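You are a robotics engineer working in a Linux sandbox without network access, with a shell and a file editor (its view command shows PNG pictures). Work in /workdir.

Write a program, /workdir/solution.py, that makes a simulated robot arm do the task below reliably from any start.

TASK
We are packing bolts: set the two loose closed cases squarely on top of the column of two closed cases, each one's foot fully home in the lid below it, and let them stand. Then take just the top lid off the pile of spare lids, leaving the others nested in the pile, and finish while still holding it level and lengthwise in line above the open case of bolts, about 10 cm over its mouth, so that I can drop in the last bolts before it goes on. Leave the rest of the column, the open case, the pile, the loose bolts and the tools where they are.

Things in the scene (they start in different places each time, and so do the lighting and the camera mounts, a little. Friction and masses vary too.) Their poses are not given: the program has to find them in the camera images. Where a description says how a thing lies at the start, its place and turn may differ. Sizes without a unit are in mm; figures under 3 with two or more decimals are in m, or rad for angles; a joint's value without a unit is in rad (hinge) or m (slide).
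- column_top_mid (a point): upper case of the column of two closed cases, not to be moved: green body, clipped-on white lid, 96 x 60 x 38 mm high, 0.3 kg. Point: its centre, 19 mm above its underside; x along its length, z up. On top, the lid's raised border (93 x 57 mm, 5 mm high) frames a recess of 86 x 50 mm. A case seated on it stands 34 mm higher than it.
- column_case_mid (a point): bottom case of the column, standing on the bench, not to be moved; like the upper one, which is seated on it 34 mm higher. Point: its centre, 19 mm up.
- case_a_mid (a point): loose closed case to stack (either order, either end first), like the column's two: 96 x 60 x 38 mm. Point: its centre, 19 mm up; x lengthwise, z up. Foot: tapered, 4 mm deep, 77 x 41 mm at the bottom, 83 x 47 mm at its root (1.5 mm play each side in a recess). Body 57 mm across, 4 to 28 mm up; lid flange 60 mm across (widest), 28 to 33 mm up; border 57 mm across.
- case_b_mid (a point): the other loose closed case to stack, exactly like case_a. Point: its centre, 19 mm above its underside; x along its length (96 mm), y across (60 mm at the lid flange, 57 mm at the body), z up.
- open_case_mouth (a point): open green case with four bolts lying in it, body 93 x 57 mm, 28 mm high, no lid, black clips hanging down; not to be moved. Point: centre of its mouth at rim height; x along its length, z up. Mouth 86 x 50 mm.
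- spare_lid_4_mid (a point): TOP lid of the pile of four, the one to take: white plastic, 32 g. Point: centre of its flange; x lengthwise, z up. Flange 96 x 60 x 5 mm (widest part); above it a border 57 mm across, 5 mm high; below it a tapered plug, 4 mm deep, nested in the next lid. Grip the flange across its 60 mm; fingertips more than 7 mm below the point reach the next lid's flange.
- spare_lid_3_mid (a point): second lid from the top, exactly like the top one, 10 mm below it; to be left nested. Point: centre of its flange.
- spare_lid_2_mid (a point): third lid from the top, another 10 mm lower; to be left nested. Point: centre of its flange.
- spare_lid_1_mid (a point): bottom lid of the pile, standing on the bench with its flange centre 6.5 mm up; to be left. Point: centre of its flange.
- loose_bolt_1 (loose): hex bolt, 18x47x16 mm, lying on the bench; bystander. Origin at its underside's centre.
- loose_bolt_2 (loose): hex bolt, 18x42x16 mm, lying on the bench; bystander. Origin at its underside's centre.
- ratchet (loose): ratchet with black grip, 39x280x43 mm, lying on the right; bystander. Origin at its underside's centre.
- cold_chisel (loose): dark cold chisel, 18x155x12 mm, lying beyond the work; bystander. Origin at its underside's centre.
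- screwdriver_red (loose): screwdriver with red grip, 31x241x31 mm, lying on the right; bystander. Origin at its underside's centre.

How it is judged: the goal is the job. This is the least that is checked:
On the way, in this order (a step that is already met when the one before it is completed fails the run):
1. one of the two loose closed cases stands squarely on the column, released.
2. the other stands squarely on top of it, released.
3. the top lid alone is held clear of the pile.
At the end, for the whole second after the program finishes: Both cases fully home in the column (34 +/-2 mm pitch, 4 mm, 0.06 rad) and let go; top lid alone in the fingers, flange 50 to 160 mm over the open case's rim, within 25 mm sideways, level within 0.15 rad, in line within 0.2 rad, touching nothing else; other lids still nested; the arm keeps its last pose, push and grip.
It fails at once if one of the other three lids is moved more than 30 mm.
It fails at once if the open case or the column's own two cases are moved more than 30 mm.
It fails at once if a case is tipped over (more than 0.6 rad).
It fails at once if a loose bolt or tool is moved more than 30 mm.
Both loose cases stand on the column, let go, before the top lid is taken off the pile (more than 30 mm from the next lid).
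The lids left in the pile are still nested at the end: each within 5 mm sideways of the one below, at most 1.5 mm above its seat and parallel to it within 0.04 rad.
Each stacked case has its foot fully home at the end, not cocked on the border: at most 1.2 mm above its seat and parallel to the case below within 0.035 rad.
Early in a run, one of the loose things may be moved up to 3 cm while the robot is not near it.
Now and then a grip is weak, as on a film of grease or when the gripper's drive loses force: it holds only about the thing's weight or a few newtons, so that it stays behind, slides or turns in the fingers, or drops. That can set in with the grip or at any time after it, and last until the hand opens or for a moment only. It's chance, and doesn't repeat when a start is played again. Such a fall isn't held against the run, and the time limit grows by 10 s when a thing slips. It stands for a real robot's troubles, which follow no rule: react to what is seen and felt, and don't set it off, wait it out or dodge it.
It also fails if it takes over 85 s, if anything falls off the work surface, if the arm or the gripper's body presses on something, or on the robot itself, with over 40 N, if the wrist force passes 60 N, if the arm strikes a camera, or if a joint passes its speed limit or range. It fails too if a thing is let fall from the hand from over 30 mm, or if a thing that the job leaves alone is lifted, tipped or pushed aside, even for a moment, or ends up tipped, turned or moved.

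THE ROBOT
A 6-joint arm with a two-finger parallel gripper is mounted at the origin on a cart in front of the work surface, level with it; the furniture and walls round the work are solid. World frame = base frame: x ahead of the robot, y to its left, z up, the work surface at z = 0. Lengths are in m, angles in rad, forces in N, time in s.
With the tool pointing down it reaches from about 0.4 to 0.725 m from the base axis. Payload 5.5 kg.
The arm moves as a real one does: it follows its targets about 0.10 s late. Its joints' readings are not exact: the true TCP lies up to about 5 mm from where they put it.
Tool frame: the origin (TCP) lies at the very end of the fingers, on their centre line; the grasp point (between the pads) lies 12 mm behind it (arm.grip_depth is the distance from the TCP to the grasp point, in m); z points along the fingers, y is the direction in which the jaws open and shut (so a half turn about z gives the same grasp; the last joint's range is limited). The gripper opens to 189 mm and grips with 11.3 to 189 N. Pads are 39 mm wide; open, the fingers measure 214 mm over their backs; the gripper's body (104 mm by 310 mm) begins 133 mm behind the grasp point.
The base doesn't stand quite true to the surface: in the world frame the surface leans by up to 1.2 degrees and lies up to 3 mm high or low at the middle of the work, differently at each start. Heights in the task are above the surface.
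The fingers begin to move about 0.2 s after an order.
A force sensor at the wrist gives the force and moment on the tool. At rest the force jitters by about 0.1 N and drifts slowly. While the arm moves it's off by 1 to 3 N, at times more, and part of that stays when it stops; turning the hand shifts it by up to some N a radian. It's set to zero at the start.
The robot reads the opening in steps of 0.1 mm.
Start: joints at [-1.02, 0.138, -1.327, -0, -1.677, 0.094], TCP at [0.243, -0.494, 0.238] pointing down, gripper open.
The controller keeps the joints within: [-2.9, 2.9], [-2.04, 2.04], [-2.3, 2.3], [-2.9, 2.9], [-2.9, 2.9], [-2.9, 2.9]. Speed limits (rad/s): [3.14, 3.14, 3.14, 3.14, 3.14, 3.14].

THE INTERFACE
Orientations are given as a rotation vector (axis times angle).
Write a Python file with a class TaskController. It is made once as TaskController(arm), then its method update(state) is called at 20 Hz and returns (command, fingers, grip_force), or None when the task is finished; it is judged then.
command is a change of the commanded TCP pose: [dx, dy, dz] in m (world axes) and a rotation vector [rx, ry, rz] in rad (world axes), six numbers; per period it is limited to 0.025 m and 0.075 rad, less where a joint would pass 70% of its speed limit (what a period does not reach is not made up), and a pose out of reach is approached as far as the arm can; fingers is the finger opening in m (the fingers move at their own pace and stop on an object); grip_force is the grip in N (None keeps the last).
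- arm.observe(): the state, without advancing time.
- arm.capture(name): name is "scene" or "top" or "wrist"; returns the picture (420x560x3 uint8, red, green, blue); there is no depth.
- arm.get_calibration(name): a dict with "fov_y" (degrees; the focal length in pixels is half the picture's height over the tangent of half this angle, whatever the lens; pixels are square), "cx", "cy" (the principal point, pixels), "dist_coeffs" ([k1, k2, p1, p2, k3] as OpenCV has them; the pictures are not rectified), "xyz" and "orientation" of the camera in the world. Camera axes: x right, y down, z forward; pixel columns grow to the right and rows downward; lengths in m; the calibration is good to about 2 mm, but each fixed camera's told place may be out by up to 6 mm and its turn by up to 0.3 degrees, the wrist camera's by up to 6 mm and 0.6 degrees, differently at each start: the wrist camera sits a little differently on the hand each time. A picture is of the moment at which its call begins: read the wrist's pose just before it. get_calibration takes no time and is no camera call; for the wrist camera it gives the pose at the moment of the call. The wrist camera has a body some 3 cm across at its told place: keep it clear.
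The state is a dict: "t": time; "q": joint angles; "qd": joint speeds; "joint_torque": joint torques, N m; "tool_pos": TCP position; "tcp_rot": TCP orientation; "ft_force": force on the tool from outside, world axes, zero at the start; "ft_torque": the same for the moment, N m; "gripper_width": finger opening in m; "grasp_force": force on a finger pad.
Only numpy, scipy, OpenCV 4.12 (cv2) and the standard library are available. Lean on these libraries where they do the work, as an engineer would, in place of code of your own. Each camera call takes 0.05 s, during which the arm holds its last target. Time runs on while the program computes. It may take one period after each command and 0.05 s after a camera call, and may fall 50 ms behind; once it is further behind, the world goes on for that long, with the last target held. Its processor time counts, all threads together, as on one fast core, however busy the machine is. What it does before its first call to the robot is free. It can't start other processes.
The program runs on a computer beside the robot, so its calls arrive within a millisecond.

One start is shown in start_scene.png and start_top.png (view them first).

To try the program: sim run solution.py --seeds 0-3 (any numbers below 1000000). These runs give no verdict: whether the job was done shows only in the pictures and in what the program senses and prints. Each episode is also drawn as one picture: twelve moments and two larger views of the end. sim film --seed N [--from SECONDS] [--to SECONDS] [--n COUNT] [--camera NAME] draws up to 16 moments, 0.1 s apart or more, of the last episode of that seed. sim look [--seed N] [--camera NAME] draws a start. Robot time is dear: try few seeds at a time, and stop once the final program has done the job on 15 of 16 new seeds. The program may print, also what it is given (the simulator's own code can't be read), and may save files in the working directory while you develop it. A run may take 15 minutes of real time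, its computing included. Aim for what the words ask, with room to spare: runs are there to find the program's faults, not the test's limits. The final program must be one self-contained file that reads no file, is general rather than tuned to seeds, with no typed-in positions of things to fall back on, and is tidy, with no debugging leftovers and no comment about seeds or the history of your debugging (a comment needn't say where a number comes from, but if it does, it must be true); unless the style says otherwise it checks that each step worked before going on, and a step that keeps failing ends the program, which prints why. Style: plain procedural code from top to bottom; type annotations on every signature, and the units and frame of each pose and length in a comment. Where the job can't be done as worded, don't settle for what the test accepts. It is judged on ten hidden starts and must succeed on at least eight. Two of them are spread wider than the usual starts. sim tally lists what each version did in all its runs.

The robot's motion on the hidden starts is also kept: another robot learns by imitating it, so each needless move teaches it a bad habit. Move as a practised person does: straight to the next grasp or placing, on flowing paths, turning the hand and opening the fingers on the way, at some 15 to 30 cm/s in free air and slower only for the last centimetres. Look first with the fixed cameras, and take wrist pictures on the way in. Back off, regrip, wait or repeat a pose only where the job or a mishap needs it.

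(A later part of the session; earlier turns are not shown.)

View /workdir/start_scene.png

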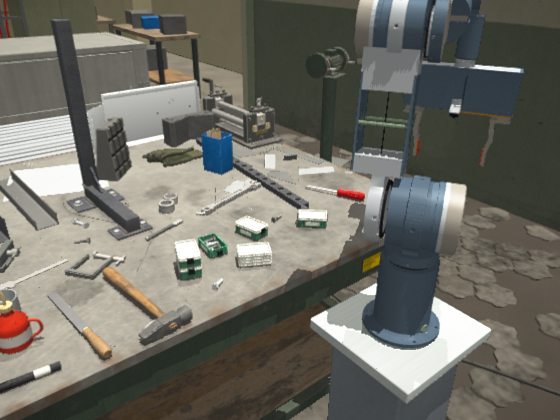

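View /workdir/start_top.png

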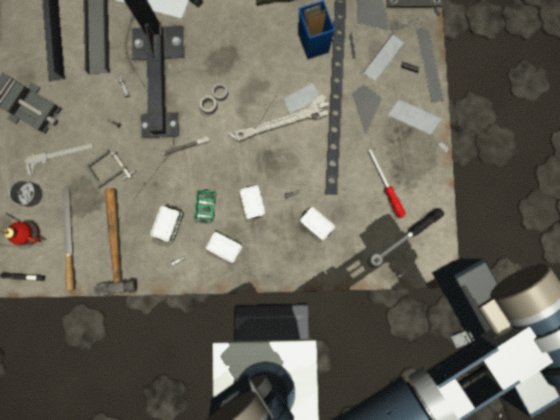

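```bash
cd /workdir; cat > dev/probe2.py <<'E'
import numpy as np, cv2, pickle, time
from scipy.spatial.transform import Rotation as Ro
def down(y): return Ro.from_euler('z',y)*Ro.from_euler('x',np.pi)
class TaskController:
    def __init__(s, arm):
        s.arm=arm; s.st=arm.observe(); s.p=s.st['tool_pos'].copy(); s.R=Ro.from_rotvec(s.st['tcp_rot']); s.w=0.189; s.f=30
        s.log=[]; s.pics=[]; s.g=s.job()
    def snap(s,tag,n='wrist'):
        st=s.arm.observe(); c=s.arm.get_calibration(n); s.pics.append((tag,n,st,c,s.arm.capture(n)))
    def step(s,p,R):
        d=np.r_[p-s.p,(R*s.R.inv()).as_rotvec()]; s.p=np.array(p); s.R=R
        yield (d,s.w,s.f)
    def move(s,p,y,T,snaps=()):
        p0=s.p.copy();R0=s.R;dr=(down(y)*R0.inv()).as_rotvec();n=int(T*20)
        for i in range(1,n+1):
            u=i/n;u=u*u*(3-2*u)
            if i in snaps: s.snap('mv')
            yield from s.step(p0+(np.array(p)-p0)*u,Ro.from_rotvec(dr*u)*R0)
    def wait(s,n):
        for i in range(n): yield from s.step(s.p,s.R)
    def job(s):
        s.snap('start');s.snap('start','top');s.snap('start','scene')
        a=(0.5715,-0.3457);ya=0.881-np.pi;c=(0.648,-0.079);yc=2.6415-np.pi
        s.w=0.09
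        yield from s.move([*a,0.12],ya,2.2,(20,30,38)); yield from s.wait(6); s.snap('a120')
        yield from s.move([*a,0.055],ya,0.8,(8,)); yield from s.wait(6); s.snap('a55')
        s.w=0.02; yield from s.wait(25); s.snap('a55closed')
        f0=s.st['ft_force'][2]
        while s.st['ft_force'][2]-f0<6 and s.p[2]>0.02: yield from s.step(s.p-[0,0,0.0003],s.R)
        yield from s.wait(5); s.snap('touch')
        yield from s.move([*a,0.055],ya,0.5); s.w=0.09; yield from s.wait(22)
        yield from s.move([*a,0.014],ya,0.7); yield from s.wait(5); s.snap('a14')
        s.w=0.04; yield from s.wait(20); s.snap('grip')
        yield from s.move([*a,0.11],ya,0.8); yield from s.wait(8); s.snap('lift')
        yield from s.move([*c,0.11],yc,2.2,(25,30,34,38)); yield from s.wait(6); s.snap('col110')
        yield from s.move([*c,0.093],yc,0.5); yield from s.wait(6); s.snap('col93')
        f0=s.st['ft_force'][2]
        while s.st['ft_force'][2]-f0<6 and s.p[2]>0.07: yield from s.step(s.p-[0,0,0.0005],s.R)
        yield from s.wait(5); s.snap('seat')
        s.w=0.09; yield from s.wait(15); s.snap('rel')
        yield from s.move([*c,0.16],yc,0.7); s.snap('up')
        yield from s.move([0.4598,0.3033,0.10],1.374,2.4); yield from s.wait(6); s.snap('pile100')
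        yield from s.move([0.4598,0.3033,0.055],1.374,0.6); yield from s.wait(6); s.snap('pile55')
        pickle.dump((s.log,s.pics),open('/workdir/dev/probe2.pkl','wb'))
    def update(s,st):
        s.st=st; s.log.append((st,s.p.copy(),s.R.as_rotvec(),s.w)); return next(s.g,None)
E
sim run dev/probe2.py --seeds 0; python3 -c "
import pickle,cv2,numpy as np
np.set_printoptions(precision=4,suppress=True,linewidth=200)
log,pics=pickle.load(open('dev/probe2.pkl','rb'))
W=[p for p in pics if p[1]=='wrist']
ims=[]
for i,p in enumerate(W):
    im=p[4][:,:,::-1].copy(); cv2.putText(im,str(i)+p[0],(5,400),0,1,(0,255,255),2); ims.append(im[60:,60:500]); print(i,p[0],p[2]['t'],p[2]['tool_pos'],p[2]['gripper_width'],p[2]['ft_force'])
while len(ims)%5: ims.append(ims[0]*0)
cv2.imwrite('dev/m.png',np.vstack([np.hstack(ims[i:i+5]) for i in range(0,len(ims),5)]))
for st,p,r,w in log: print('%.2f'%st['t'],(p*1000).round(1),((st['tool_pos']-p)*1000).round(2),st['ft_force'].round(1),w,round(st['gripper_width']*1000,1),round(st['grasp_force'],1),st['q'][5].round(2))
" > dev/o.txt; head -24 dev/o.txt; tail -n +25 dev/o.txt | sed -n '1,330p' | tr -s ' '
```

View /workdir/dev/m.png

```text
seed 0: ran (25.15 s)
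  peaks (forces smoothed over 0.04 s; joint_speed as a share of its limit): {'wrist_N': 16.47, 'joint_speed': 0.37}
seed 0 drawn, picture: /workdir/pics/film_3_0.png
1 run
0 start 0.0 [ 0.2426 -0.4934  0.238 ] 0.188486 [0. 0. 0.]
1 mv 1.1 [ 0.3542 -0.4458  0.2041] 0.089936 [ 1.2416 -0.9228  0.4377]
2 mv 1.65 [ 0.4608 -0.3934  0.1597] 0.089936 [ 2.9066 -0.7177  0.4327]
3 mv 2.1 [ 0.5338 -0.3607  0.1335] 0.089936 [ 3.4076 -2.0667  0.1433]
4 a120 2.8 [ 0.5711 -0.3455  0.1206] 0.089936 [ 3.2436 -2.9195 -0.0921]
5 mv 3.2 [ 0.5749 -0.3471  0.1076] 0.089936 [ 2.8454 -3.22    0.9145]
6 a55 4.0 [ 0.5716 -0.3459  0.0554] 0.089936 [ 2.8391 -2.7847 -0.0787]
7 a55closed 5.3 [ 0.5716 -0.3459  0.0554] 0.020002 [ 3.1087 -2.7491 -0.0995]
8 touch 9.25 [ 0.5721 -0.3462  0.0342] 0.020002 [ 2.1894 -3.9606  7.9542]
9 a14 11.85 [ 0.5717 -0.346   0.0147] 0.089936 [ 3.0439 -2.9621  0.188 ]
10 grip 12.9 [ 0.5718 -0.3459  0.0145] 0.059713999999999996 [ 2.6466 -3.4032  2.655 ]
11 lift 14.15 [ 0.5714 -0.3456  0.1098] 0.059713999999999996 [ 2.8093 -2.4459 -2.4386]
12 mv 15.4 [ 0.6124 -0.212   0.1149] 0.059713999999999996 [ 0.9732 -0.5329 -1.9925]
13 mv 15.7 [ 0.625  -0.1674  0.1149] 0.059713999999999996 [-0.032   0.1144 -2.2108]
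14 mv 15.95 [ 0.6329 -0.1346  0.1149] 0.059713999999999996 [-0.8182  0.4382 -2.564 ]
15 mv 16.2 [ 0.6392 -0.1075  0.1134] 0.059713999999999996 [-1.7634 -0.2062 -3.1096]
16 col110 16.9 [ 0.648  -0.0793  0.1108] 0.059713999999999996 [-2.2102 -0.0333 -2.4769]
17 col93 17.75 [ 0.6482 -0.0794  0.0937] 0.059713999999999996 [-2.5767 -0.2713 -2.7596]
18 seat 18.55 [ 0.6484 -0.0794  0.0895] 0.059713999999999996 [-5.6701  2.3071 15.9507]
19 rel 19.35 [ 0.6481 -0.0794  0.0884] 0.089936 [-2.2032 -0.4144  0.0513]
20 up 20.1 [ 0.6481 -0.0794  0.156 ] 0.089936 [-2.2797 -0.6354  1.9166]
21 pile100 22.85 [0.4599 0.3032 0.1008] 0.089936 [-3.3958 -6.231  -0.2119]
22 pile55 23.8 [0.4597 0.3031 0.0553] 0.089936 [-3.6406 -6.6127  0.2032]
0.00 [ 242.6 -493.4  238. ] [0. 0. 0.] [0. 0. 0.] 0.189 188.5 0.0 0.09
0.20 [ 243.1 -493.2 237.9] [-0.5 -0.22 0.17] [-0.2 -0.1 -0.3] 0.09 188.5 0.0 0.09
0.25 [ 244.5 -492.5 237.3] [-1.97 -0.88 0.71] [-0.1 -0.2 0. ] 0.09 188.5 0.0 0.09
0.30 [ 246.9 -491.4 236.5] [-3.98 -1.77 1.57] [-1.5 -0.7 0.1] 0.09 188.5 0.0 0.1
0.35 [ 250.2 -490. 235.3] [-5.85 -2.55 2.74] [-1.7 0.6 0.4] 0.09 188.5 0.0 0.11
0.40 [ 254.3 -488.1 233.8] [-7.17 -3.79 4.22] [-1.6 -0.2 0.3] 0.09 182.1 0.0 0.12
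0.45 [ 259.2 -485.9 232.1] [-8.22 -5.24 5.69] [-0.2 -1.4 1.4] 0.09 170.1 0.0 0.14
0.50 [ 264.9 -483.4 230. ] [-9.47 -6.13 6.66] [-0.8 -0.6 0.5] 0.09 156.1 0.0 0.16
0.55 [ 271.2 -480.5 227.8] [-10.78 -6.82 7.51] [-0.9 -0.4 -0.4] 0.09 141.5 0.0 0.19
0.60 [ 278.2 -477.4 225.2] [-11.99 -7.46 8.46] [-1. -0.7 0. ] 0.09 126.6 0.0 0.22
0.65 [ 285.8 -474. 222.5] [-13.1 -8.08 9.52] [-0.6 0.2 0.1] 0.09 111.5 0.0 0.26
0.70 [ 294. -470.3 219.6] [-14.1 -8.66 10.65] [-1.2 -0.4 0.8] 0.09 98.3 0.0 0.29
0.75 [ 302.6 -466.4 216.5] [-15.01 -9.2 11.38] [-1.1 -0.9 1.1] 0.09 92.9 0.0 0.34
0.80 [ 311.7 -462.3 213.2] [-15.88 -9.64 11.86] [-0.6 -0.2 0.1] 0.09 91.0 0.0 0.38
0.85 [ 321.3 -458.1 209.8] [-16.68 -10.04 12.21] [ 0.2 -1.2 0.4] 0.09 90.4 0.0 0.43
0.90 [ 331.2 -453.6 206.2] [-17.35 -10.4 12.51] [-0.1 -0.9 -0. ] 0.09 90.1 0.0 0.48
0.95 [ 341.4 -449. 202.6] [-17.96 -10.71 12.77] [ 0. -1.3 -0.2] 0.09 90.1 0.0 0.53
1.00 [ 351.9 -444.3 198.8] [-18.49 -10.99 12.99] [ 0.8 -0.4 -0.4] 0.09 90.1 0.0 0.58
1.05 [ 362.7 -439.5 194.9] [-18.9 -11.22 13.19] [ 0.9 -0.7 0.7] 0.09 89.9 0.0 0.64
1.10 [ 373.6 -434.6 191. ] [-19.4 -11.25 13.09] [ 1.2 -0.9 0.4] 0.09 89.9 0.0 0.69
1.20 [ 384.7 -429.6 187. ] [-13.86 -7.66 9.59] [ 1.1 -1.5 0.6] 0.09 89.9 0.0 0.78
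1.25 [ 395.8 -424.6 183. ] [-18.73 -8.83 10.32] [-1.6 -2.1 2.1] 0.09 89.9 0.0 0.82
1.30 [ 407. -419.6 179. ] [-21.6 -8.84 9.61] [-1.5 -0.8 -0.5] 0.09 89.9 0.0 0.87
1.35 [ 418.2 -414.5 175. ] [-22.96 -8.63 8.83] [ 0.6 -0.5 -1.5] 0.09 89.9 0.0 0.92
1.40 [ 429.4 -409.5 171. ] [-23.35 -8.56 8.53] [ 1.7 0.1 -0.6] 0.09 89.9 0.0 0.98
1.45 [ 440.5 -404.5 167. ] [-23.35 -8.5 8.4 ] [ 1.9 -1.8 -0.2] 0.09 89.9 0.0 1.04
1.50 [ 451.4 -399.6 163.1] [-23.19 -8.42 8.31] [ 2.3 -0.4 -0.1] 0.09 89.9 0.0 1.1
1.55 [ 462.1 -394.8 159.2] [-22.92 -8.3 8.21] [ 2.3 -0.8 0.1] 0.09 89.9 0.0 1.15
1.60 [ 472.6 -390.1 155.5] [-22.55 -8.14 8.08] [ 2.5 -0.5 -0. ] 0.09 89.9 0.0 1.21
1.65 [ 482.9 -385.5 151.8] [-22.09 -7.95 7.92] [ 2.9 -0.7 0.4] 0.09 89.9 0.0 1.26
1.75 [ 492.8 -381. 148.2] [-15.37 -4.74 5.17] [ 2.1 -1.7 -1.2] 0.09 89.9 0.0 1.34
1.80 [ 502.3 -376.8 144.8] [-18.62 -6.16 6.6 ] [-0.4 -2.5 0.9] 0.09 89.9 0.0 1.38
1.85 [ 511.4 -372.7 141.6] [-19.5 -6.78 7.15] [ 2.2 -2.3 0.2] 0.09 89.9 0.0 1.42
1.90 [ 520.1 -368.8 138.4] [-19.19 -6.8 7.08] [ 3.2 -2.1 0.1] 0.09 89.9 0.0 1.46
1.95 [ 528.3 -365.1 135.5] [-18.47 -6.49 6.75] [ 4.1 -1.8 -0.4] 0.09 89.9 0.0 1.51
2.00 [ 535.8 -361.7 132.8] [-17.54 -6.05 6.38] [ 3.3 -2.2 -0. ] 0.09 89.9 0.0 1.55
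2.05 [ 542.8 -358.6 130.3] [-16.49 -5.56 5.97] [ 4.2 -2. -0.2] 0.09 89.9 0.0 1.59
2.10 [ 549.2 -355.7 128. ] [-15.33 -5.01 5.54] [ 3.4 -2.1 0.1] 0.09 89.9 0.0 1.62
2.20 [ 554.8 -353.2 126. ] [-10.09 -2.5 3.42] [ 2.3 -2.6 -0.6] 0.09 89.9 0.0 1.68
2.25 [ 559.7 -351. 124.2] [-11.26 -3.05 4.04] [ 1.8 -2.9 0.8] 0.09 89.9 0.0 1.69
2.30 [ 563.8 -349.1 122.7] [-10.83 -3.01 4.08] [ 2.9 -2.1 0.4] 0.09 89.9 0.0 1.72
2.35 [ 567.1 -347.7 121.6] [-9.63 -2.55 3.65] [ 3.8 -2.6 -0.4] 0.09 89.9 0.0 1.74
2.40 [ 569.5 -346.6 120.7] [-8.14 -1.85 3.07] [ 3.9 -2.2 -0.7] 0.09 89.9 0.0 1.76
2.45 [ 571. -345.9 120.2] [-6.48 -1.11 2.43] [ 3.6 -1.8 -0.5] 0.09 89.9 0.0 1.77
2.50 [ 571.5 -345.7 120. ] [-4.4 -0.38 1.77] [ 3.8 -2.4 -0.4] 0.09 89.9 0.0 1.78
2.55 [ 571.5 -345.7 120. ] [-2.6 0.13 1.21] [ 3.9 -2.5 -0.5] 0.09 89.9 0.0 1.79
2.60 [ 571.5 -345.7 120. ] [-1.61 0.31 0.94] [ 3.5 -2.7 -0.1] 0.09 89.9 0.0 1.79
2.65 [ 571.5 -345.7 120. ] [-1.06 0.31 0.83] [ 3.5 -2.8 -0.1] 0.09 89.9 0.0 1.79
2.70 [ 571.5 -345.7 120. ] [-0.76 0.27 0.75] [ 3.2 -2.7 -0.2] 0.09 89.9 0.0 1.79
2.75 [ 571.5 -345.7 120. ] [-0.53 0.21 0.69] [ 2.9 -2.8 -0. ] 0.09 89.9 0.0 1.79
2.80 [ 571.5 -345.7 120. ] [-0.37 0.17 0.62] [ 3.2 -2.9 -0.1] 0.09 89.9 0.0 1.79
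2.90 [ 571.5 -345.7 119.3] [-0.13 0.16 1.23] [ 3.2 -3. 0.3] 0.09 89.9 0.0 1.79
2.95 [ 571.5 -345.7 117.2] [0.15 0.07 3.14] [ 2.5 -2.5 0.2] 0.09 89.9 0.0 1.79
3.00 [ 571.5 -345.7 114. ] [ 1.08 -0.35 6.12] [ 2.2 -3.1 0.1] 0.09 89.9 0.0 1.79
3.05 [ 571.5 -345.7 109.8] [ 2.86 -1.24 9.91] [ 4.9 -4.2 2.8] 0.09 89.9 0.0 1.79
3.10 [ 571.5 -345.7 104.9] [ 4.07 -1.79 12.72] [ 4.4 -2.9 3.1] 0.09 89.9 0.0 1.79
3.15 [ 571.5 -345.7 99.4] [ 3.99 -1.73 13.84] [ 3.6 -3.1 1.2] 0.09 89.9 0.0 1.79
3.20 [ 571.5 -345.7 93.6] [ 3.38 -1.41 14.04] [ 2.8 -3.2 0.9] 0.09 89.9 0.0 1.79
3.30 [ 571.5 -345.7 87.5] [ 1.88 -0.64 9.41] [ 2.8 -2.9 -0.5] 0.09 89.9 0.0 1.79
3.35 [ 571.5 -345.7 81.4] [ 1.47 -0.44 11.48] [ 2.6 -3.2 2.1] 0.09 89.9 0.0 1.79
3.40 [ 571.5 -345.7 75.6] [ 1.28 -0.51 12.11] [ 3. -2.8 1.3] 0.09 89.9 0.0 1.79
3.45 [ 571.5 -345.7 70.1] [ 0.96 -0.65 11.66] [ 2.8 -3. 0.5] 0.09 89.9 0.0 1.79
3.50 [ 571.5 -345.7 65.2] [ 0.68 -0.51 10.59] [ 3.3 -2.5 -0.7] 0.09 89.9 0.0 1.79
3.55 [ 571.5 -345.7 61. ] [ 0.42 -0.39 9.16] [ 3.2 -3.2 -1.1] 0.09 89.9 0.0 1.79
3.60 [ 571.5 -345.7 57.8] [ 0.24 -0.29 7.47] [ 2.6 -2.8 -1.5] 0.09 89.9 0.0 1.79
3.65 [ 571.5 -345.7 55.7] [ 0.11 -0.22 5.47] [ 2.8 -2.9 -1.5] 0.09 89.9 0.0 1.79
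3.70 [ 571.5 -345.7 55. ] [ 0.01 -0.18 3.16] [ 3. -2.9 -1.4] 0.09 89.9 0.0 1.79
3.75 [ 571.5 -345.7 55. ] [-0.07 -0.14 1.32] [ 3.1 -2.7 -1.7] 0.09 89.9 0.0 1.79
3.80 [ 571.5 -345.7 55. ] [-0.08 -0.14 0.55] [ 3. -2.9 -0.8] 0.09 89.9 0.0 1.79
3.85 [ 571.5 -345.7 55. ] [ 0. -0.17 0.43] [ 3. -2.9 -0. ] 0.09 89.9 0.0 1.79
3.90 [ 571.5 -345.7 55. ] [ 0.06 -0.2 0.43] [ 3.1 -3.2 -0.1] 0.09 89.9 0.0 1.79
3.95 [ 571.5 -345.7 55. ] [ 0.07 -0.22 0.42] [ 3.1 -2.9 0. ] 0.09 89.9 0.0 1.79
4.00 [ 571.5 -345.7 55. ] [ 0.07 -0.22 0.42] [ 2.8 -2.8 -0.1] 0.09 89.9 0.0 1.79
4.10 [ 571.5 -345.7 55. ] [ 0.08 -0.22 0.43] [ 3. -3. 0.] 0.02 89.9 0.0 1.79
4.15 [ 571.5 -345.7 55. ] [ 0.08 -0.21 0.43] [ 2.7 -2.7 0.1] 0.02 89.9 0.0 1.79
4.20 [ 571.5 -345.7 55. ] [ 0.07 -0.21 0.42] [ 3. -2.8 0.2] 0.02 89.9 0.0 1.79
4.25 [ 571.5 -345.7 55. ] [ 0.08 -0.2 0.42] [ 3. -2.8 0.1] 0.02 89.9 0.0 1.79
4.30 [ 571.5 -345.7 55. ] [ 0.08 -0.21 0.42] [ 3.1 -3. 0.2] 0.02 83.5 0.0 1.79
4.35 [ 571.5 -345.7 55. ] [ 0.08 -0.21 0.42] [ 3.2 -3.1 0.3] 0.02 71.4 0.0 1.79
4.40 [ 571.5 -345.7 55. ] [ 0.07 -0.21 0.41] [ 3. -2.9 0.4] 0.02 57.5 0.0 1.79
4.45 [ 571.5 -345.7 55. ] [ 0.07 -0.21 0.42] [ 3.2 -2.9 0.2] 0.02 42.9 0.0 1.79
4.50 [ 571.5 -345.7 55. ] [ 0.07 -0.21 0.41] [ 3.1 -2.8 0.2] 0.02 29.1 0.0 1.79
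4.55 [ 571.5 -345.7 55. ] [ 0.07 -0.21 0.42] [ 3.1 -2.8 0.2] 0.02 23.2 0.0 1.79
4.60 [ 571.5 -345.7 55. ] [ 0.07 -0.21 0.42] [ 3.1 -2.8 -0. ] 0.02 21.2 0.0 1.79
4.65 [ 571.5 -345.7 55. ] [ 0.08 -0.22 0.42] [ 3.2 -2.7 0.2] 0.02 20.4 0.0 1.79
4.70 [ 571.5 -345.7 55. ] [ 0.07 -0.21 0.42] [ 2.9 -2.7 0.1] 0.02 20.1 0.0 1.79
4.75 [ 571.5 -345.7 55. ] [ 0.07 -0.22 0.41] [ 3.1 -3.1 0.3] 0.02 20.0 0.0 1.79
4.80 [ 571.5 -345.7 55. ] [ 0.07 -0.21 0.41] [ 3.2 -2.8 -0.1] 0.02 20.0 0.0 1.79
4.85 [ 571.5 -345.7 55. ] [ 0.08 -0.21 0.43] [ 3.1 -3.1 -0.1] 0.02 20.0 0.0 1.79
4.90 [ 571.5 -345.7 55. ] [ 0.07 -0.21 0.41] [ 3.1 -2.8 -0. ] 0.02 20.0 0.0 1.79
4.95 [ 571.5 -345.7 55. ] [ 0.07 -0.22 0.42] [ 3.1 -2.8 0. ] 0.02 20.0 0.0 1.79
5.00 [ 571.5 -345.7 55. ] [ 0.07 -0.22 0.42] [ 2.9 -2.8 0.2] 0.02 20.0 0.0 1.79
5.05 [ 571.5 -345.7 55. ] [ 0.08 -0.2 0.42] [ 2.8 -2.9 0.1] 0.02 20.0 0.0 1.79
5.10 [ 571.5 -345.7 55. ] [ 0.07 -0.21 0.43] [ 3. -3. -0.] 0.02 20.0 0.0 1.79
5.15 [ 571.5 -345.7 55. ] [ 0.07 -0.22 0.42] [ 2.9 -2.8 0.1] 0.02 20.0 0.0 1.79
5.20 [ 571.5 -345.7 55. ] [ 0.08 -0.21 0.43] [ 2.9 -2.8 -0.2] 0.02 20.0 0.0 1.79
5.25 [ 571.5 -345.7 55. ] [ 0.07 -0.21 0.42] [ 2.9 -3.2 0. ] 0.02 20.0 0.0 1.79
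5.30 [ 571.5 -345.7 55. ] [ 0.07 -0.22 0.42] [ 3.1 -2.7 -0.1] 0.02 20.0 0.0 1.79
5.40 [ 571.5 -345.7 54.7] [ 0.08 -0.21 0.73] [ 2.9 -2.7 0. ] 0.02 20.0 0.0 1.79
5.45 [ 571.5 -345.7 54.4] [ 0.06 -0.2 0.99] [ 4.2 -3.6 1.2] 0.02 20.0 0.0 1.79
5.50 [ 571.5 -345.7 54.1] [-0.09 -0.13 0.95] [ 2.7 -2.9 -0.2] 0.02 20.0 0.0 1.79
5.55 [ 571.5 -345.7 53.8] [-0.14 -0.09 0.97] [ 3. -2.9 0.3] 0.02 20.0 0.0 1.79
5.60 [ 571.5 -345.7 53.5] [-0.11 -0.12 1.07] [ 2.8 -3.1 -0.1] 0.02 20.0 0.0 1.79
5.65 [ 571.5 -345.7 53.2] [-0.04 -0.16 1.19] [ 2.8 -2.8 0.1] 0.02 20.0 0.0 1.79
5.70 [ 571.5 -345.7 52.9] [ 0.01 -0.19 1.23] [ 2.8 -2.8 0.2] 0.02 20.0 0.0 1.79
5.75 [ 571.5 -345.7 52.6] [-0.02 -0.17 1.11] [ 3.1 -3. -0.1] 0.02 20.0 0.0 1.79
5.80 [ 571.5 -345.7 52.3] [-0.01 -0.15 1.05] [ 3. -2.8 -0.2] 0.02 20.0 0.0 1.79
5.85 [ 571.5 -345.7 52. ] [-0.03 -0.16 1. ] [ 3.1 -2.9 -0.1] 0.02 20.0 0.0 1.79
5.90 [ 571.5 -345.7 51.7] [-0. -0.16 0.98] [ 3.1 -2.9 0.2] 0.02 20.0 0.0 1.79
5.95 [ 571.5 -345.7 51.4] [-0. -0.17 0.97] [ 3.3 -2.9 0. ] 0.02 20.0 0.0 1.79
6.00 [ 571.5 -345.7 51.1] [-0. -0.18 0.95] [ 3.4 -2.8 0.2] 0.02 20.0 0.0 1.79
6.05 [ 571.5 -345.7 50.8] [ 0.01 -0.18 0.96] [ 3. -2.9 0.2] 0.02 20.0 0.0 1.79
6.10 [ 571.5 -345.7 50.5] [ 0.02 -0.19 0.96] [ 3.1 -2.5 0.2] 0.02 20.0 0.0 1.79
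6.15 [ 571.5 -345.7 50.2] [ 0.01 -0.18 0.96] [ 3.2 -2.9 -0. ] 0.02 20.0 0.0 1.79
6.20 [ 571.5 -345.7 49.9] [ 0.01 -0.19 0.95] [ 3.1 -2.8 0.1] 0.02 20.0 0.0 1.79
6.25 [ 571.5 -345.7 49.6] [ 0.02 -0.18 0.96] [ 3. -2.8 0.1] 0.02 20.0 0.0 1.79
6.30 [ 571.5 -345.7 49.3] [ 0.02 -0.18 0.96] [ 3. -2.9 0. ] 0.02 20.0 0.0 1.79
6.35 [ 571.5 -345.7 49. ] [ 0.02 -0.18 0.96] [ 3.1 -2.7 0.2] 0.02 20.0 0.0 1.79
6.40 [ 571.5 -345.7 48.7] [ 0.02 -0.18 0.96] [ 3.1 -2.9 -0.1] 0.02 20.0 0.0 1.79
6.45 [ 571.5 -345.7 48.4] [ 0.03 -0.19 0.97] [ 3. -2.7 0. ] 0.02 20.0 0.0 1.79
6.50 [ 571.5 -345.7 48.1] [ 0.02 -0.19 0.98] [ 3.1 -2.7 0.1] 0.02 20.0 0.0 1.79
6.55 [ 571.5 -345.7 47.8] [-0. -0.18 0.96] [ 3. -3. 0.] 0.02 20.0 0.0 1.79
6.60 [ 571.5 -345.7 47.5] [ 0.01 -0.18 0.94] [ 3.1 -2.9 0.2] 0.02 20.0 0.0 1.79
6.65 [ 571.5 -345.7 47.2] [ 0.02 -0.2 0.97] [ 3.1 -2.9 -0.1] 0.02 20.0 0.0 1.79
6.70 [ 571.5 -345.7 46.9] [ 0.02 -0.18 0.96] [ 3.2 -2.7 0.2] 0.02 20.0 0.0 1.79
6.75 [ 571.5 -345.7 46.6] [ 0.03 -0.18 0.96] [ 3.2 -2.6 0.4] 0.02 20.0 0.0 1.79
6.80 [ 571.5 -345.7 46.3] [ 0.03 -0.18 0.96] [ 3. -2.7 0.2] 0.02 20.0 0.0 1.79
6.85 [ 571.5 -345.7 46. ] [ 0.02 -0.18 0.95] [ 3.3 -2.8 0.2] 0.02 20.0 0.0 1.79
6.90 [ 571.5 -345.7 45.7] [ 0.02 -0.18 0.96] [ 2.8 -2.9 0.4] 0.02 20.0 0.0 1.79
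6.95 [ 571.5 -345.7 45.4] [ 0.01 -0.19 0.96] [ 2.9 -2.6 0.3] 0.02 20.0 0.0 1.79
7.00 [ 571.5 -345.7 45.1] [ 0.02 -0.18 0.96] [ 2.9 -2.4 0.1] 0.02 20.0 0.0 1.79
7.05 [ 571.5 -345.7 44.8] [ 0.02 -0.19 0.96] [ 3. -2.9 0.3] 0.02 20.0 0.0 1.79
7.10 [ 571.5 -345.7 44.5] [ 0.02 -0.18 0.97] [ 3. -2.5 0.1] 0.02 20.0 0.0 1.79
7.15 [ 571.5 -345.7 44.2] [ 0.02 -0.18 0.96] [ 2.9 -2.7 0. ] 0.02 20.0 0.0 1.79
7.20 [ 571.5 -345.7 43.9] [ 0.03 -0.19 0.97] [ 3. -2.5 0. ] 0.02 20.0 0.0 1.79
7.25 [ 571.5 -345.7 43.6] [ 0.02 -0.18 0.96] [ 2.9 -2.7 -0.1] 0.02 20.0 0.0 1.79
7.30 [ 571.5 -345.7 43.3] [ 0.02 -0.19 0.97] [ 3.1 -2.7 -0. ] 0.02 20.0 0.0 1.79
7.35 [ 571.5 -345.7 43. ] [ 0.02 -0.2 0.96] [ 3.3 -2.5 0.3] 0.02 20.0 0.0 1.79
7.40 [ 571.5 -345.7 42.7] [ 0.03 -0.19 0.97] [ 3.1 -2.9 0.2] 0.02 20.0 0.0 1.79
7.45 [ 571.5 -345.7 42.4] [ 0.02 -0.19 0.96] [ 3.2 -2.9 0.2] 0.02 20.0 0.0 1.79
7.50 [ 571.5 -345.7 42.1] [ 0.03 -0.18 0.96] [ 3.2 -3. 0.1] 0.02 20.0 0.0 1.79
7.55 [ 571.5 -345.7 41.8] [ 0.01 -0.17 0.95] [ 3.2 -2.7 0.2] 0.02 20.0 0.0 1.79
7.60 [ 571.5 -345.7 41.5] [ 0.01 -0.18 0.95] [ 3.1 -2.8 0. ] 0.02 20.0 0.0 1.79
7.65 [ 571.5 -345.7 41.2] [ 0.02 -0.17 0.95] [ 3.2 -2.9 0.1] 0.02 20.0 0.0 1.79
7.70 [ 571.5 -345.7 40.9] [ 0.02 -0.19 0.96] [ 3.1 -2.8 0.1] 0.02 20.0 0.0 1.79
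7.75 [ 571.5 -345.7 40.6] [ 0.02 -0.18 0.96] [ 3.1 -2.7 -0.1] 0.02 20.0 0.0 1.79
7.80 [ 571.5 -345.7 40.3] [ 0.01 -0.19 0.96] [ 3.4 -2.5 -0. ] 0.02 20.0 0.0 1.79
7.85 [ 571.5 -345.7 40. ] [ 0.03 -0.18 0.96] [ 3.2 -2.8 -0. ] 0.02 20.0 0.0 1.79
7.90 [ 571.5 -345.7 39.7] [ 0.02 -0.18 0.97] [ 3.1 -2.5 0. ] 0.02 20.0 0.0 1.79
7.95 [ 571.5 -345.7 39.4] [ 0.02 -0.19 0.97] [ 3.3 -2.6 0.1] 0.02 20.0 0.0 1.79
8.00 [ 571.5 -345.7 39.1] [ 0.02 -0.18 0.95] [ 3.1 -2.7 0.1] 0.02 20.0 0.0 1.79
8.05 [ 571.5 -345.7 38.8] [ 0.02 -0.18 0.96] [ 3.3 -2.5 -0.1] 0.02 20.0 0.0 1.79
8.10 [ 571.5 -345.7 38.5] [ 0.02 -0.19 0.97] [ 3.4 -2.4 0.3] 0.02 20.0 0.0 1.79
8.15 [ 571.5 -345.7 38.2] [ 0.03 -0.17 0.96] [ 3.1 -2.6 0.2] 0.02 20.0 0.0 1.79
8.20 [ 571.5 -345.7 37.9] [ 0.02 -0.18 0.96] [ 3.2 -2.8 0.1] 0.02 20.0 0.0 1.79
8.25 [ 571.5 -345.7 37.6] [ 0.03 -0.19 0.97] [ 3.2 -3. 0.4] 0.02 20.0 0.0 1.79
8.30 [ 571.5 -345.7 37.3] [ 0.03 -0.19 0.97] [ 3.3 -2.8 0.1] 0.02 20.0 0.0 1.79
8.35 [ 571.5 -345.7 37. ] [ 0.02 -0.19 0.96] [ 2.9 -3. 0.5] 0.02 20.0 0.0 1.79
8.40 [ 571.5 -345.7 36.7] [ 0.02 -0.19 0.96] [ 3.1 -3. 0.2] 0.02 20.0 0.0 1.79
8.45 [ 571.5 -345.7 36.4] [ 0.03 -0.19 0.97] [ 3. -2.7 0.5] 0.02 20.0 0.0 1.79
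8.50 [ 571.5 -345.7 36.1] [ 0.02 -0.18 0.96] [ 3.3 -2.7 0.2] 0.02 20.0 0.0 1.79
8.55 [ 571.5 -345.7 35.8] [ 0.02 -0.18 0.97] [ 3. -2.8 0.1] 0.02 20.0 0.0 1.79
8.60 [ 571.5 -345.7 35.5] [ 0.02 -0.18 0.97] [ 3.1 -2.9 0.2] 0.02 20.0 0.0 1.79
8.65 [ 571.5 -345.7 35.2] [ 0.02 -0.19 0.96] [ 3.1 -3.2 -0. ] 0.02 20.0 0.0 1.79
8.70 [ 571.5 -345.7 34.9] [ 0.03 -0.18 0.97] [ 3.2 -2.9 0.2] 0.02 20.0 0.0 1.79
8.75 [ 571.5 -345.7 34.6] [ 0.02 -0.19 0.97] [ 3.1 -2.8 0.2] 0.02 20.0 0.0 1.79
8.80 [ 571.5 -345.7 34.3] [ 0.02 -0.18 0.96] [ 3.2 -2.9 0.2] 0.02 20.0 0.0 1.79
8.85 [ 571.5 -345.7 34. ] [ 0.02 -0.17 0.95] [ 3.1 -2.8 -0. ] 0.02 20.0 0.0 1.79
8.90 [ 571.5 -345.7 33.7] [ 0.02 -0.19 0.97] [ 2.8 -2.8 1.4] 0.02 20.0 0.9 1.79
8.95 [ 571.5 -345.7 33.4] [ 0.12 -0.24 1.13] [ 2.3 -2.7 4.5] 0.02 20.0 2.1 1.79
9.00 [ 571.5 -345.7 33.1] [ 0.26 -0.32 1.32] [ 2.5 -3.3 6.1] 0.02 20.0 3.0 1.79
9.05 [ 571.5 -345.7 33.1] [ 0.41 -0.4 1.17] [ 2.4 -3.9 7.5] 0.02 20.0 3.7 1.79
9.10 [ 571.5 -345.7 33.1] [ 0.52 -0.47 1.12] [ 2.3 -3.8 7.9] 0.02 20.0 3.9 1.79
9.15 [ 571.5 -345.7 33.1] [ 0.57 -0.48 1.12] [ 2.3 -4.1 7.9] 0.02 20.0 3.9 1.79
9.20 [ 571.5 -345.7 33.1] [ 0.57 -0.5 1.12] [ 2.3 -4. 7.8] 0.02 20.0 3.9 1.79
9.25 [ 571.5 -345.7 33.1] [ 0.56 -0.49 1.1 ] [ 2.2 -4. 8. ] 0.02 20.0 3.9 1.79
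9.35 [ 571.5 -345.7 33.7] [ 0.57 -0.48 0.49] [ 2.4 -4.1 7.8] 0.02 20.0 3.9 1.79
9.40 [ 571.5 -345.7 35.4] [ 0.57 -0.49 -1.17] [ 2.5 -4.1 7.8] 0.02 20.0 3.9 1.79
9.45 [ 571.5 -345.7 37.8] [ 0.58 -0.49 -3.62] [ 2.3 -4. 7.8] 0.02 20.0 3.9 1.79
9.50 [ 571.5 -345.7 40.8] [ 0.37 -0.37 -6.59] [ 3.8 -4.1 9.1] 0.02 20.0 4.5 1.79
9.55 [ 571.5 -345.7 44. ] [-1.27 0.48 -9.93] [ 2.7 -2.8 -2.4] 0.02 20.0 0.0 1.79
9.60 [ 571.5 -345.7 47.3] [ -3.39 1.53 -12.53] [ 2.3 -2.9 -2.4] 0.02 20.0 0.0 1.79
9.65 [ 571.5 -345.7 50.3] [ -4.17 1.93 -12.92] [ 2.2 -3.1 -1.7] 0.02 20.0 0.0 1.79
9.70 [ 571.5 -345.7 52.7] [ -3.69 1.68 -11.38] [ 2.8 -2.9 -0.3] 0.02 20.0 0.0 1.79
9.75 [ 571.5 -345.7 54.4] [-2.78 1.22 -8.84] [ 2.9 -3.4 0.5] 0.02 20.0 0.0 1.79
9.80 [ 571.5 -345.7 55. ] [-1.97 0.81 -5.89] [ 3.2 -2.8 1.2] 0.02 20.0 0.0 1.79
9.85 [ 571.5 -345.7 55. ] [-1.33 0.49 -3.35] [ 3.3 -2.9 1.7] 0.09 20.0 0.0 1.79
9.90 [ 571.5 -345.7 55. ] [-0.89 0.27 -1.91] [ 2.9 -2.7 0.7] 0.09 20.0 0.0 1.79
9.95 [ 571.5 -345.7 55. ] [-0.66 0.14 -1.2 ] [ 3.1 -2.9 0.6] 0.09 20.0 0.0 1.79
10.00 [ 571.5 -345.7 55. ] [-0.52 0.08 -0.82] [ 3.1 -3. 0.1] 0.09 20.0 0.0 1.79
10.05 [ 571.5 -345.7 55. ] [-0.43 0.04 -0.56] [ 2.7 -2.8 -0.2] 0.09 26.6 0.0 1.79
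10.10 [ 571.5 -345.7 55. ] [-0.34 -0. -0.36] [ 2.8 -2.9 0. ] 0.09 38.5 0.0 1.79
10.15 [ 571.5 -345.7 55. ] [-0.27 -0.04 -0.18] [ 2.9 -2.7 -0.2] 0.09 52.6 0.0 1.79
10.20 [ 571.5 -345.7 55. ] [-0.18 -0.09 -0.03] [ 2.8 -2.8 -0.1] 0.09 67.2 0.0 1.79
10.25 [ 571.5 -345.7 55. ] [-0.13 -0.11 0.07] [ 2.8 -2.9 0.2] 0.09 80.9 0.0 1.79
10.30 [ 571.5 -345.7 55. ] [-0.1 -0.14 0.17] [ 3. -3. 0.2] 0.09 86.9 0.0 1.79
10.35 [ 571.5 -345.7 55. ] [-0.07 -0.15 0.22] [ 3.1 -3. -0.1] 0.09 88.9 0.0 1.79
10.40 [ 571.5 -345.7 55. ] [-0.04 -0.15 0.28] [ 3. -2.9 0. ] 0.09 89.6 0.0 1.79
10.45 [ 571.5 -345.7 55. ] [-0.02 -0.16 0.31] [ 3. -2.8 -0.1] 0.09 89.9 0.0 1.79
10.50 [ 571.5 -345.7 55. ] [-0.01 -0.18 0.35] [ 3.1 -2.8 0.2] 0.09 89.9 0.0 1.79
10.55 [ 571.5 -345.7 55. ] [ 0. -0.18 0.37] [ 3.1 -2.8 -0. ] 0.09 89.9 0.0 1.79
10.60 [ 571.5 -345.7 55. ] [ 0.01 -0.18 0.38] [ 3.3 -2.8 0.3] 0.09 89.9 0.0 1.79
10.65 [ 571.5 -345.7 55. ] [ 0.01 -0.18 0.38] [ 3.1 -2.8 0.2] 0.09 89.9 0.0 1.79
10.70 [ 571.5 -345.7 55. ] [ 0.01 -0.19 0.4 ] [ 3.2 -2.8 -0. ] 0.09 89.9 0.0 1.79
10.75 [ 571.5 -345.7 55. ] [ 0.01 -0.18 0.41] [ 2.8 -2.7 -0.1] 0.09 89.9 0.0 1.79
10.80 [ 571.5 -345.7 55. ] [ 0.02 -0.18 0.41] [ 3. -2.8 -0.1] 0.09 89.9 0.0 1.79
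10.85 [ 571.5 -345.7 55. ] [ 0.02 -0.18 0.41] [ 3. -2.8 -0.1] 0.09 89.9 0.0 1.79
10.90 [ 571.5 -345.7 55. ] [ 0.02 -0.17 0.41] [ 3.1 -2.7 0.2] 0.09 89.9 0.0 1.79
10.95 [ 571.5 -345.7 54.4] [ 0.01 -0.19 1. ] [ 3. -2.8 0. ] 0.09 89.9 0.0 1.79
11.00 [ 571.5 -345.7 52.7] [ 0.02 -0.18 2.69] [ 3.2 -2.8 -0.1] 0.09 89.9 0.0 1.79
11.05 [ 571.5 -345.7 50.2] [ 0.01 -0.18 5.24] [ 3. -2.8 0. ] 0.09 89.9 0.0 1.79
11.10 [ 571.5 -345.7 46.9] [ 0.46 -0.42 8.53] [ 1.3 -2.5 -0.1] 0.09 89.9 0.0 1.79
11.15 [ 571.5 -345.7 43. ] [ 2.53 -1.45 12.19] [ 3.1 -3.1 2.7] 0.09 89.9 0.0 1.79
11.20 [ 571.5 -345.7 38.9] [ 3.88 -2.12 14.4 ] [ 3.6 -3. 2.5] 0.09 89.9 0.0 1.79
11.25 [ 571.5 -345.7 34.5] [ 3.87 -2.11 14.68] [ 3.4 -3. 1.6] 0.09 89.9 0.0 1.79
11.30 [ 571.5 -345.7 30.1] [ 3.22 -1.8 13.85] [ 2.8 -3.3 0.7] 0.09 89.9 0.0 1.79
11.35 [ 571.5 -345.7 26. ] [ 2.48 -1.42 12.53] [ 2.6 -2.9 -0.1] 0.09 89.9 0.0 1.79
11.40 [ 571.5 -345.7 22.1] [ 1.83 -1.1 11.01] [ 3. -3.1 -0.4] 0.09 89.9 0.0 1.79
11.45 [ 571.5 -345.7 18.8] [ 1.33 -0.84 9.37] [ 2.9 -3. -1.1] 0.09 89.9 0.0 1.79
11.50 [ 571.5 -345.7 16.3] [ 0.92 -0.63 7.57] [ 2.9 -2.8 -1.6] 0.09 89.9 0.0 1.79
11.55 [ 571.5 -345.7 14.6] [ 0.61 -0.48 5.61] [ 3.1 -2.6 -1. ] 0.09 89.9 0.0 1.79
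11.60 [ 571.5 -345.7 14. ] [ 0.37 -0.36 3.47] [ 2.8 -2.8 -1.2] 0.09 89.9 0.0 1.79
11.65 [ 571.5 -345.7 14. ] [ 0.21 -0.27 1.76] [ 3.1 -2.7 -0.6] 0.09 89.9 0.0 1.79
11.70 [ 571.5 -345.7 14. ] [ 0.13 -0.22 0.96] [ 2.9 -3. -0.7] 0.09 89.9 0.0 1.79
11.75 [ 571.5 -345.7 14. ] [ 0.13 -0.23 0.73] [ 3.2 -3.1 -0. ] 0.09 89.9 0.0 1.79
11.80 [ 571.5 -345.7 14. ] [ 0.16 -0.24 0.69] [ 3.3 -2.8 0.3] 0.09 89.9 0.0 1.79
11.85 [ 571.5 -345.7 14. ] [ 0.17 -0.26 0.68] [ 3. -3. 0.2] 0.09 89.9 0.0 1.79
11.95 [ 571.5 -345.7 14. ] [ 0.16 -0.25 0.65] [ 3.3 -2.9 -0.1] 0.04 89.9 0.0 1.79
12.00 [ 571.5 -345.7 14. ] [ 0.12 -0.24 0.61] [ 3.2 -2.8 0.2] 0.04 89.9 0.0 1.79
12.05 [ 571.5 -345.7 14. ] [ 0.12 -0.23 0.61] [ 3. -2.9 0. ] 0.04 89.9 0.0 1.79
12.10 [ 571.5 -345.7 14. ] [ 0.11 -0.22 0.59] [ 3.1 -3. -0.1] 0.04 89.9 0.0 1.79
12.15 [ 571.5 -345.7 14. ] [ 0.08 -0.2 0.57] [ 3.3 -3. 0.2] 0.04 83.5 0.0 1.79
12.20 [ 571.5 -345.7 14. ] [ 0.09 -0.22 0.57] [ 3.4 -3. 0.4] 0.04 71.4 0.0 1.79
12.25 [ 571.5 -345.7 14. ] [ 0.18 -0.25 0.56] [ 7. -6.9 -0.2] 0.04 59.7 28.0 1.79
12.30 [ 571.5 -345.7 14. ] [ 0.21 -0.21 0.52] [ 2.4 -3.5 2.4] 0.04 59.7 29.9 1.79
12.35 [ 571.5 -345.7 14. ] [ 0.24 -0.19 0.53] [ 2.8 -3.6 2.4] 0.04 59.7 29.9 1.79
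12.40 [ 571.5 -345.7 14. ] [ 0.24 -0.17 0.53] [ 2.5 -3.5 2.6] 0.04 59.7 29.9 1.79
12.45 [ 571.5 -345.7 14. ] [ 0.25 -0.17 0.53] [ 2.5 -3.7 2.5] 0.04 59.7 29.9 1.79
12.50 [ 571.5 -345.7 14. ] [ 0.24 -0.16 0.52] [ 2.8 -3.6 2.7] 0.04 59.7 29.9 1.79
12.55 [ 571.5 -345.7 14. ] [ 0.25 -0.16 0.53] [ 2.6 -3.7 2.6] 0.04 59.7 29.9 1.79
12.60 [ 571.5 -345.7 14. ] [ 0.25 -0.16 0.53] [ 2.9 -3.7 2.6] 0.04 59.7 29.9 1.79
12.65 [ 571.5 -345.7 14. ] [ 0.25 -0.16 0.53] [ 2.7 -3.6 2.6] 0.04 59.7 29.9 1.79
12.70 [ 571.5 -345.7 14. ] [ 0.25 -0.17 0.53] [ 2.7 -3.5 2.5] 0.04 59.7 29.9 1.79
12.75 [ 571.5 -345.7 14. ] [ 0.25 -0.15 0.52] [ 2.5 -3.7 2.6] 0.04 59.7 29.9 1.79
12.80 [ 571.5 -345.7 14. ] [ 0.25 -0.16 0.53] [ 2.6 -3.5 2.6] 0.04 59.7 29.9 1.79
12.85 [ 571.5 -345.7 14. ] [ 0.24 -0.15 0.51] [ 2.5 -3.6 2.5] 0.04 59.7 29.9 1.79
12.90 [ 571.5 -345.7 14. ] [ 0.25 -0.16 0.53] [ 2.6 -3.4 2.7] 0.04 59.7 29.9 1.79
13.00 [ 571.5 -345.7 15.1] [ 0.25 -0.16 -0.58] [ 2.6 -3.2 8.5] 0.04 59.7 29.9 1.79
13.05 [ 571.5 -345.7 18.1] [ 0.25 -0.15 -3.62] [ 2.5 -3.2 8.5] 0.04 59.7 29.9 1.79
13.10 [ 571.5 -345.7 22.9] [ 0.21 -0.13 -8.34] [ 6.8 -5.1 6.3] 0.04 59.7 29.9 1.79
13.15 [ 571.5 -345.7 29. ] [ -1.33 0.65 -14.39] [ 5.4 -4.2 -2.7] 0.04 59.7 29.9 1.79
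13.20 [ 571.5 -345.7 36.3] [ -4.07 2.05 -19.66] [ 1.1 -2. -7.6] 0.04 59.7 29.9 1.79
13.25 [ 571.5 -345.7 44.4] [ -5.03 2.52 -22.06] [ 1.5 -2.1 -6.2] 0.04 59.7 29.9 1.79
13.30 [ 571.5 -345.7 53. ] [ -4.28 2.15 -22.31] [ 3.2 -2.9 -5.1] 0.04 59.7 29.9 1.79
13.35 [ 571.5 -345.7 62. ] [ -3.09 1.55 -21.53] [ 3.8 -3. -2.4] 0.04 59.7 29.9 1.79
13.40 [ 571.5 -345.7 71. ] [ -2.18 1.08 -20.66] [ 3.6 -3. -2. ] 0.04 59.7 29.9 1.79
13.45 [ 571.5 -345.7 79.6] [ -1.76 0.87 -19.97] [ 3. -2.3 -1.3] 0.04 59.7 29.9 1.79
13.50 [ 571.5 -345.7 87.7] [ -1.61 0.79 -19.11] [ 2.8 -2.6 -2.3] 0.04 59.7 29.9 1.79
13.55 [ 571.5 -345.7 95. ] [ -1.53 0.74 -17.8 ] [ 2.9 -2.5 -1.9] 0.04 59.7 29.9 1.79
13.60 [ 571.5 -345.7 101.1] [ -1.43 0.7 -15.94] [ 2.8 -2.7 -2.4] 0.04 59.7 29.9 1.79
13.65 [ 571.5 -345.7 105.9] [ -1.25 0.61 -13.21] [ 2.5 -2.7 -1.7] 0.04 59.7 29.9 1.79
13.70 [ 571.5 -345.7 108.9] [-0.94 0.43 -9.74] [ 3.1 -2.9 -0.7] 0.04 59.7 29.9 1.79
13.75 [ 571.5 -345.7 110. ] [-0.59 0.28 -5.76] [ 2.9 -2.7 -0. ] 0.04 59.7 29.9 1.79
13.80 [ 571.5 -345.7 110. ] [-0.32 0.12 -2.53] [ 2.8 -3.2 0.1] 0.04 59.7 29.9 1.79
13.85 [ 571.5 -345.7 110. ] [-0.16 0.06 -1.02] [ 3. -2.8 -1.1] 0.04 59.7 29.9 1.79
13.90 [ 571.5 -345.7 110. ] [-0.16 0.05 -0.55] [ 2.9 -2.8 -2. ] 0.04 59.7 29.9 1.79
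13.95 [ 571.5 -345.7 110. ] [-0.2 0.08 -0.43] [ 2.7 -2.6 -2.4] 0.04 59.7 29.9 1.79
14.00 [ 571.5 -345.7 110. ] [-0.23 0.09 -0.38] [ 3. -2.6 -2.5] 0.04 59.7 29.9 1.79
14.05 [ 571.5 -345.7 110. ] [-0.22 0.08 -0.31] [ 2.7 -2.5 -2.5] 0.04 59.7 29.9 1.79
14.10 [ 571.5 -345.7 110. ] [-0.18 0.06 -0.25] [ 2.8 -2.6 -2.2] 0.04 59.7 29.9 1.79
14.15 [ 571.5 -345.7 110. ] [-0.14 0.05 -0.19] [ 2.8 -2.4 -2.4] 0.04 59.7 29.9 1.79
14.25 [ 571.6 -345.3 110. ] [-0.19 -0.4 0.08] [ 2.9 -2.7 -2.3] 0.04 59.7 29.9 1.79
14.30 [ 572. -344.1 110. ] [-0.46 -1.6 0.28] [ 2.3 -3.7 -2.6] 0.04 59.7 29.9 1.79
14.35 [ 572.5 -342.1 110. ] [-0.65 -3.14 0.67] [ 2.4 -3.7 -2.9] 0.04 59.7 29.9 1.79
14.40 [ 573.3 -339.5 110. ] [-0.58 -4.79 1.37] [ 2.7 -4.2 -3.3] 0.04 59.7 29.9 1.78
14.45 [ 574.2 -336.2 110. ] [-0.22 -6.47 2.43] [ 2.2 -3.7 -3.2] 0.04 59.7 29.9 1.77
14.50 [ 575.4 -332.2 110. ] [ 0.4 -8.14 3.81] [ 4.8 -4.5 -0.7] 0.04 59.7 29.9 1.76
14.55 [ 576.7 -327.6 110. ] [ 0.35 -9.37 4.57] [ 3.2 -3.7 -1.9] 0.04 59.7 29.9 1.74
14.60 [ 578.2 -322.5 110. ] [ -0.17 -10.33 4.79] [ 2.8 -3.1 -2.2] 0.04 59.7 29.9 1.72
14.65 [ 579.8 -316.8 110. ] [ -0.85 -11.13 4.83] [ 1.8 -3.1 -2.2] 0.04 59.7 29.9 1.7
14.70 [ 581.6 -310.6 110. ] [ -1.2 -12.03 4.83] [ 2.5 -3. -2.7] 0.04 59.7 29.9 1.67
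14.75 [ 583.5 -304. 110. ] [ -1.36 -12.92 4.85] [ 2.5 -3.2 -2.2] 0.04 59.7 29.9 1.64
14.80 [ 585.5 -297. 110. ] [ -1.56 -13.72 4.85] [ 2.4 -2.8 -2. ] 0.04 59.7 29.9 1.61
14.85 [ 587.6 -289.6 110. ] [ -1.75 -14.45 4.86] [ 2. -2.5 -2.8] 0.04 59.7 29.9 1.58
14.90 [ 589.8 -281.9 110. ] [ -1.92 -15.1 4.86] [ 1.7 -2.7 -2.9] 0.04 59.7 29.9 1.54
14.95 [ 592.1 -273.8 110. ] [ -2.06 -15.7 4.88] [ 1.8 -2.4 -2.8] 0.04 59.7 29.9 1.51
15.00 [ 594.5 -265.5 110. ] [ -2.18 -16.21 4.89] [ 1.8 -2.2 -2.9] 0.04 59.7 29.9 1.47
15.05 [ 596.9 -257. 110. ] [ -2.31 -16.66 4.88] [ 1.7 -2.2 -1.9] 0.04 59.7 29.9 1.43
15.10 [ 599.4 -248.3 110. ] [ -2.39 -17.02 4.89] [ 1.7 -0.6 -1.9] 0.04 59.7 29.9 1.38
15.15 [ 602. -239.5 110. ] [ -2.47 -17.31 4.9 ] [ 1. -0.7 -2.6] 0.04 59.7 29.9 1.34
15.20 [ 604.5 -230.5 110. ] [ -2.53 -17.55 4.9 ] [ 1.7 -1.4 -2.6] 0.04 59.7 29.9 1.3
15.25 [ 607.1 -221.4 110. ] [ -2.58 -17.7 4.9 ] [ 1.6 -0.4 -2.6] 0.04 59.7 29.9 1.25
15.30 [ 609.8 -212.4 110. ] [ -2.59 -17.79 4.9 ] [ 0.9 -0.7 -2.8] 0.04 59.7 29.9 1.21
15.35 [ 612.4 -203.3 110. ] [ -2.59 -17.8 4.92] [ 1.4 -1.1 -3.1] 0.04 59.7 29.9 1.16
15.40 [ 615. -194.2 110. ] [ -2.57 -17.75 4.91] [ 1. -0.5 -2. ] 0.04 59.7 29.9 1.12
15.50 [ 617.5 -185.2 110. ] [ -0.9 -11.99 4.96] [ 0.7 -1.2 -2. ] 0.04 59.7 29.9 1.05
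15.55 [ 620.1 -176.4 110. ] [ -1.9 -15.25 4.92] [-0.6 -3.5 -2.9] 0.04 59.7 29.9 1.02
15.60 [ 622.6 -167.7 110. ] [ -2.33 -16.58 4.88] [ 0.3 -1.9 -2.2] 0.04 59.7 29.9 0.98
15.65 [ 625. -159.2 110. ] [ -2.36 -16.78 4.87] [ 0.9 -1.4 -2.7] 0.04 59.7 29.9 0.94
15.70 [ 627.4 -150.9 110. ] [ -2.36 -16.5 4.88] [-0. 0.1 -2.2] 0.04 59.7 29.9 0.9
15.80 [ 629.7 -142.8 110. ] [ -1.13 -10.69 4.86] [-0.6 -0. -2.6] 0.04 59.7 29.9 0.83
15.85 [ 631.9 -135.1 110. ] [ -2.13 -13.32 4.87] [-1. -1.9 -2.4] 0.04 59.7 29.9 0.8
15.90 [ 634. -127.7 110. ] [ -2.72 -14.12 4.88] [-0.5 -0.7 -2.7] 0.04 59.7 29.9 0.77
15.95 [ 636. -120.7 110. ] [ -3.14 -13.88 4.88] [-0.8 0.4 -2.6] 0.04 59.7 29.9 0.73
16.05 [ 637.9 -114.1 110. ] [-2.87 -8.66 4.1 ] [-1.4 -0.6 -2. ] 0.04 59.7 29.9 0.68
16.10 [ 639.7 -107.9 110. ] [ -3.85 -10.54 3.59] [-1.4 -1.6 -3.2] 0.04 59.7 29.9 0.66
16.15 [ 641.3 -102.2 110. ] [ -3.96 -10.9 3.4 ] [-1.6 -0.5 -3.3] 0.04 59.7 29.9 0.63
16.20 [642.8 -97.1 110. ] [ -3.6 -10.4 3.38] [-1.8 -0.2 -3.1] 0.04 59.7 29.9 0.6
16.30 [644.1 -92.5 110. ] [-2.04 -6.18 3.38] [-2.2 -0.4 -2.5] 0.04 59.7 29.9 0.56
16.35 [645.3 -88.5 110. ] [-2.11 -7.17 3.34] [-2.3 -1.3 -2.5] 0.04 59.7 29.9 0.54
16.40 [646.2 -85.2 110. ] [-1.83 -6.95 3.3 ] [-2.7 -0.6 -2.4] 0.04 59.7 29.9 0.52
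16.45 [647. -82.6 110. ] [-1.37 -6.03 3.28] [-2.4 0.1 -2.8] 0.04 59.7 29.9 0.5
16.50 [647.5 -80.6 110. ] [-0.84 -4.79 3.26] [-2. 0.8 -2.4] 0.04 59.7 29.9 0.49
16.55 [647.9 -79.4 110. ] [-0.5 -3.43 3.14] [-2.4 1.1 -2.2] 0.04 59.7 29.9 0.48
16.60 [648. -79. 110.] [-0.21 -1.97 2.77] [-2.3 0.7 -2.2] 0.04 59.7 29.9 0.47
16.65 [648. -79. 110.] [ 0.03 -0.89 2.31] [-2.3 0.7 -2.5] 0.04 59.7 29.9 0.46
16.70 [648. -79. 110.] [ 0.11 -0.45 1.88] [-2.5 0.3 -2.7] 0.04 59.7 29.9 0.46
16.75 [648. -79. 110.] [ 0.09 -0.36 1.52] [-2.6 0.2 -2.6] 0.04 59.7 29.9 0.46
16.80 [648. -79. 110.] [ 0.06 -0.35 1.22] [-2.3 -0.1 -2.5] 0.04 59.7 29.9 0.46
16.85 [648. -79. 110.] [ 0.04 -0.35 0.99] [-2.5 -0. -2.5] 0.04 59.7 29.9 0.46
16.90 [648. -79. 110.] [ 0.04 -0.35 0.84] [-2.2 -0. -2.5] 0.04 59.7 29.9 0.46
17.00 [648. -79. 109.5] [ 0.02 -0.35 1.09] [-2.3 -0.4 -2.3] 0.04 59.7 29.9 0.46
17.05 [648. -79. 108.2] [-0.01 -0.35 2.26] [-2.3 -0.4 -2.4] 0.04 59.7 29.9 0.46
17.10 [648. -79. 106.3] [-0.06 -0.34 3.98] [-2.2 -0.1 -2.2] 0.04 59.7 29.9 0.46
17.15 [648. -79. 104.] [-0.02 -0.35 6.01] [-4.6 -0.2 -2.4] 0.04 59.7 29.9 0.46
17.20 [648. -79. 101.5] [ 1.47 -0.42 8.12] [-0.8 -0.7 -0.6] 0.04 59.7 29.9 0.46
17.25 [648. -79. 99.] [ 2.79 -0.47 9.08] [-1.6 -0.3 -0.6] 0.04 59.7 29.9 0.46
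17.30 [648. -79. 96.7] [ 2.84 -0.47 8.63] [-2.4 -0.3 -2. ] 0.04 59.7 29.9 0.46
17.35 [648. -79. 94.8] [ 2.31 -0.45 7.38] [-2.3 -0.4 -3.1] 0.04 59.7 29.9 0.46
17.40 [648. -79. 93.5] [ 1.75 -0.43 5.76] [-2.8 -0.3 -3.1] 0.04 59.7 29.9 0.46
17.45 [648. -79. 93.] [ 1.25 -0.41 3.86] [-2.7 -0.4 -3.6] 0.04 59.7 29.9 0.46
```

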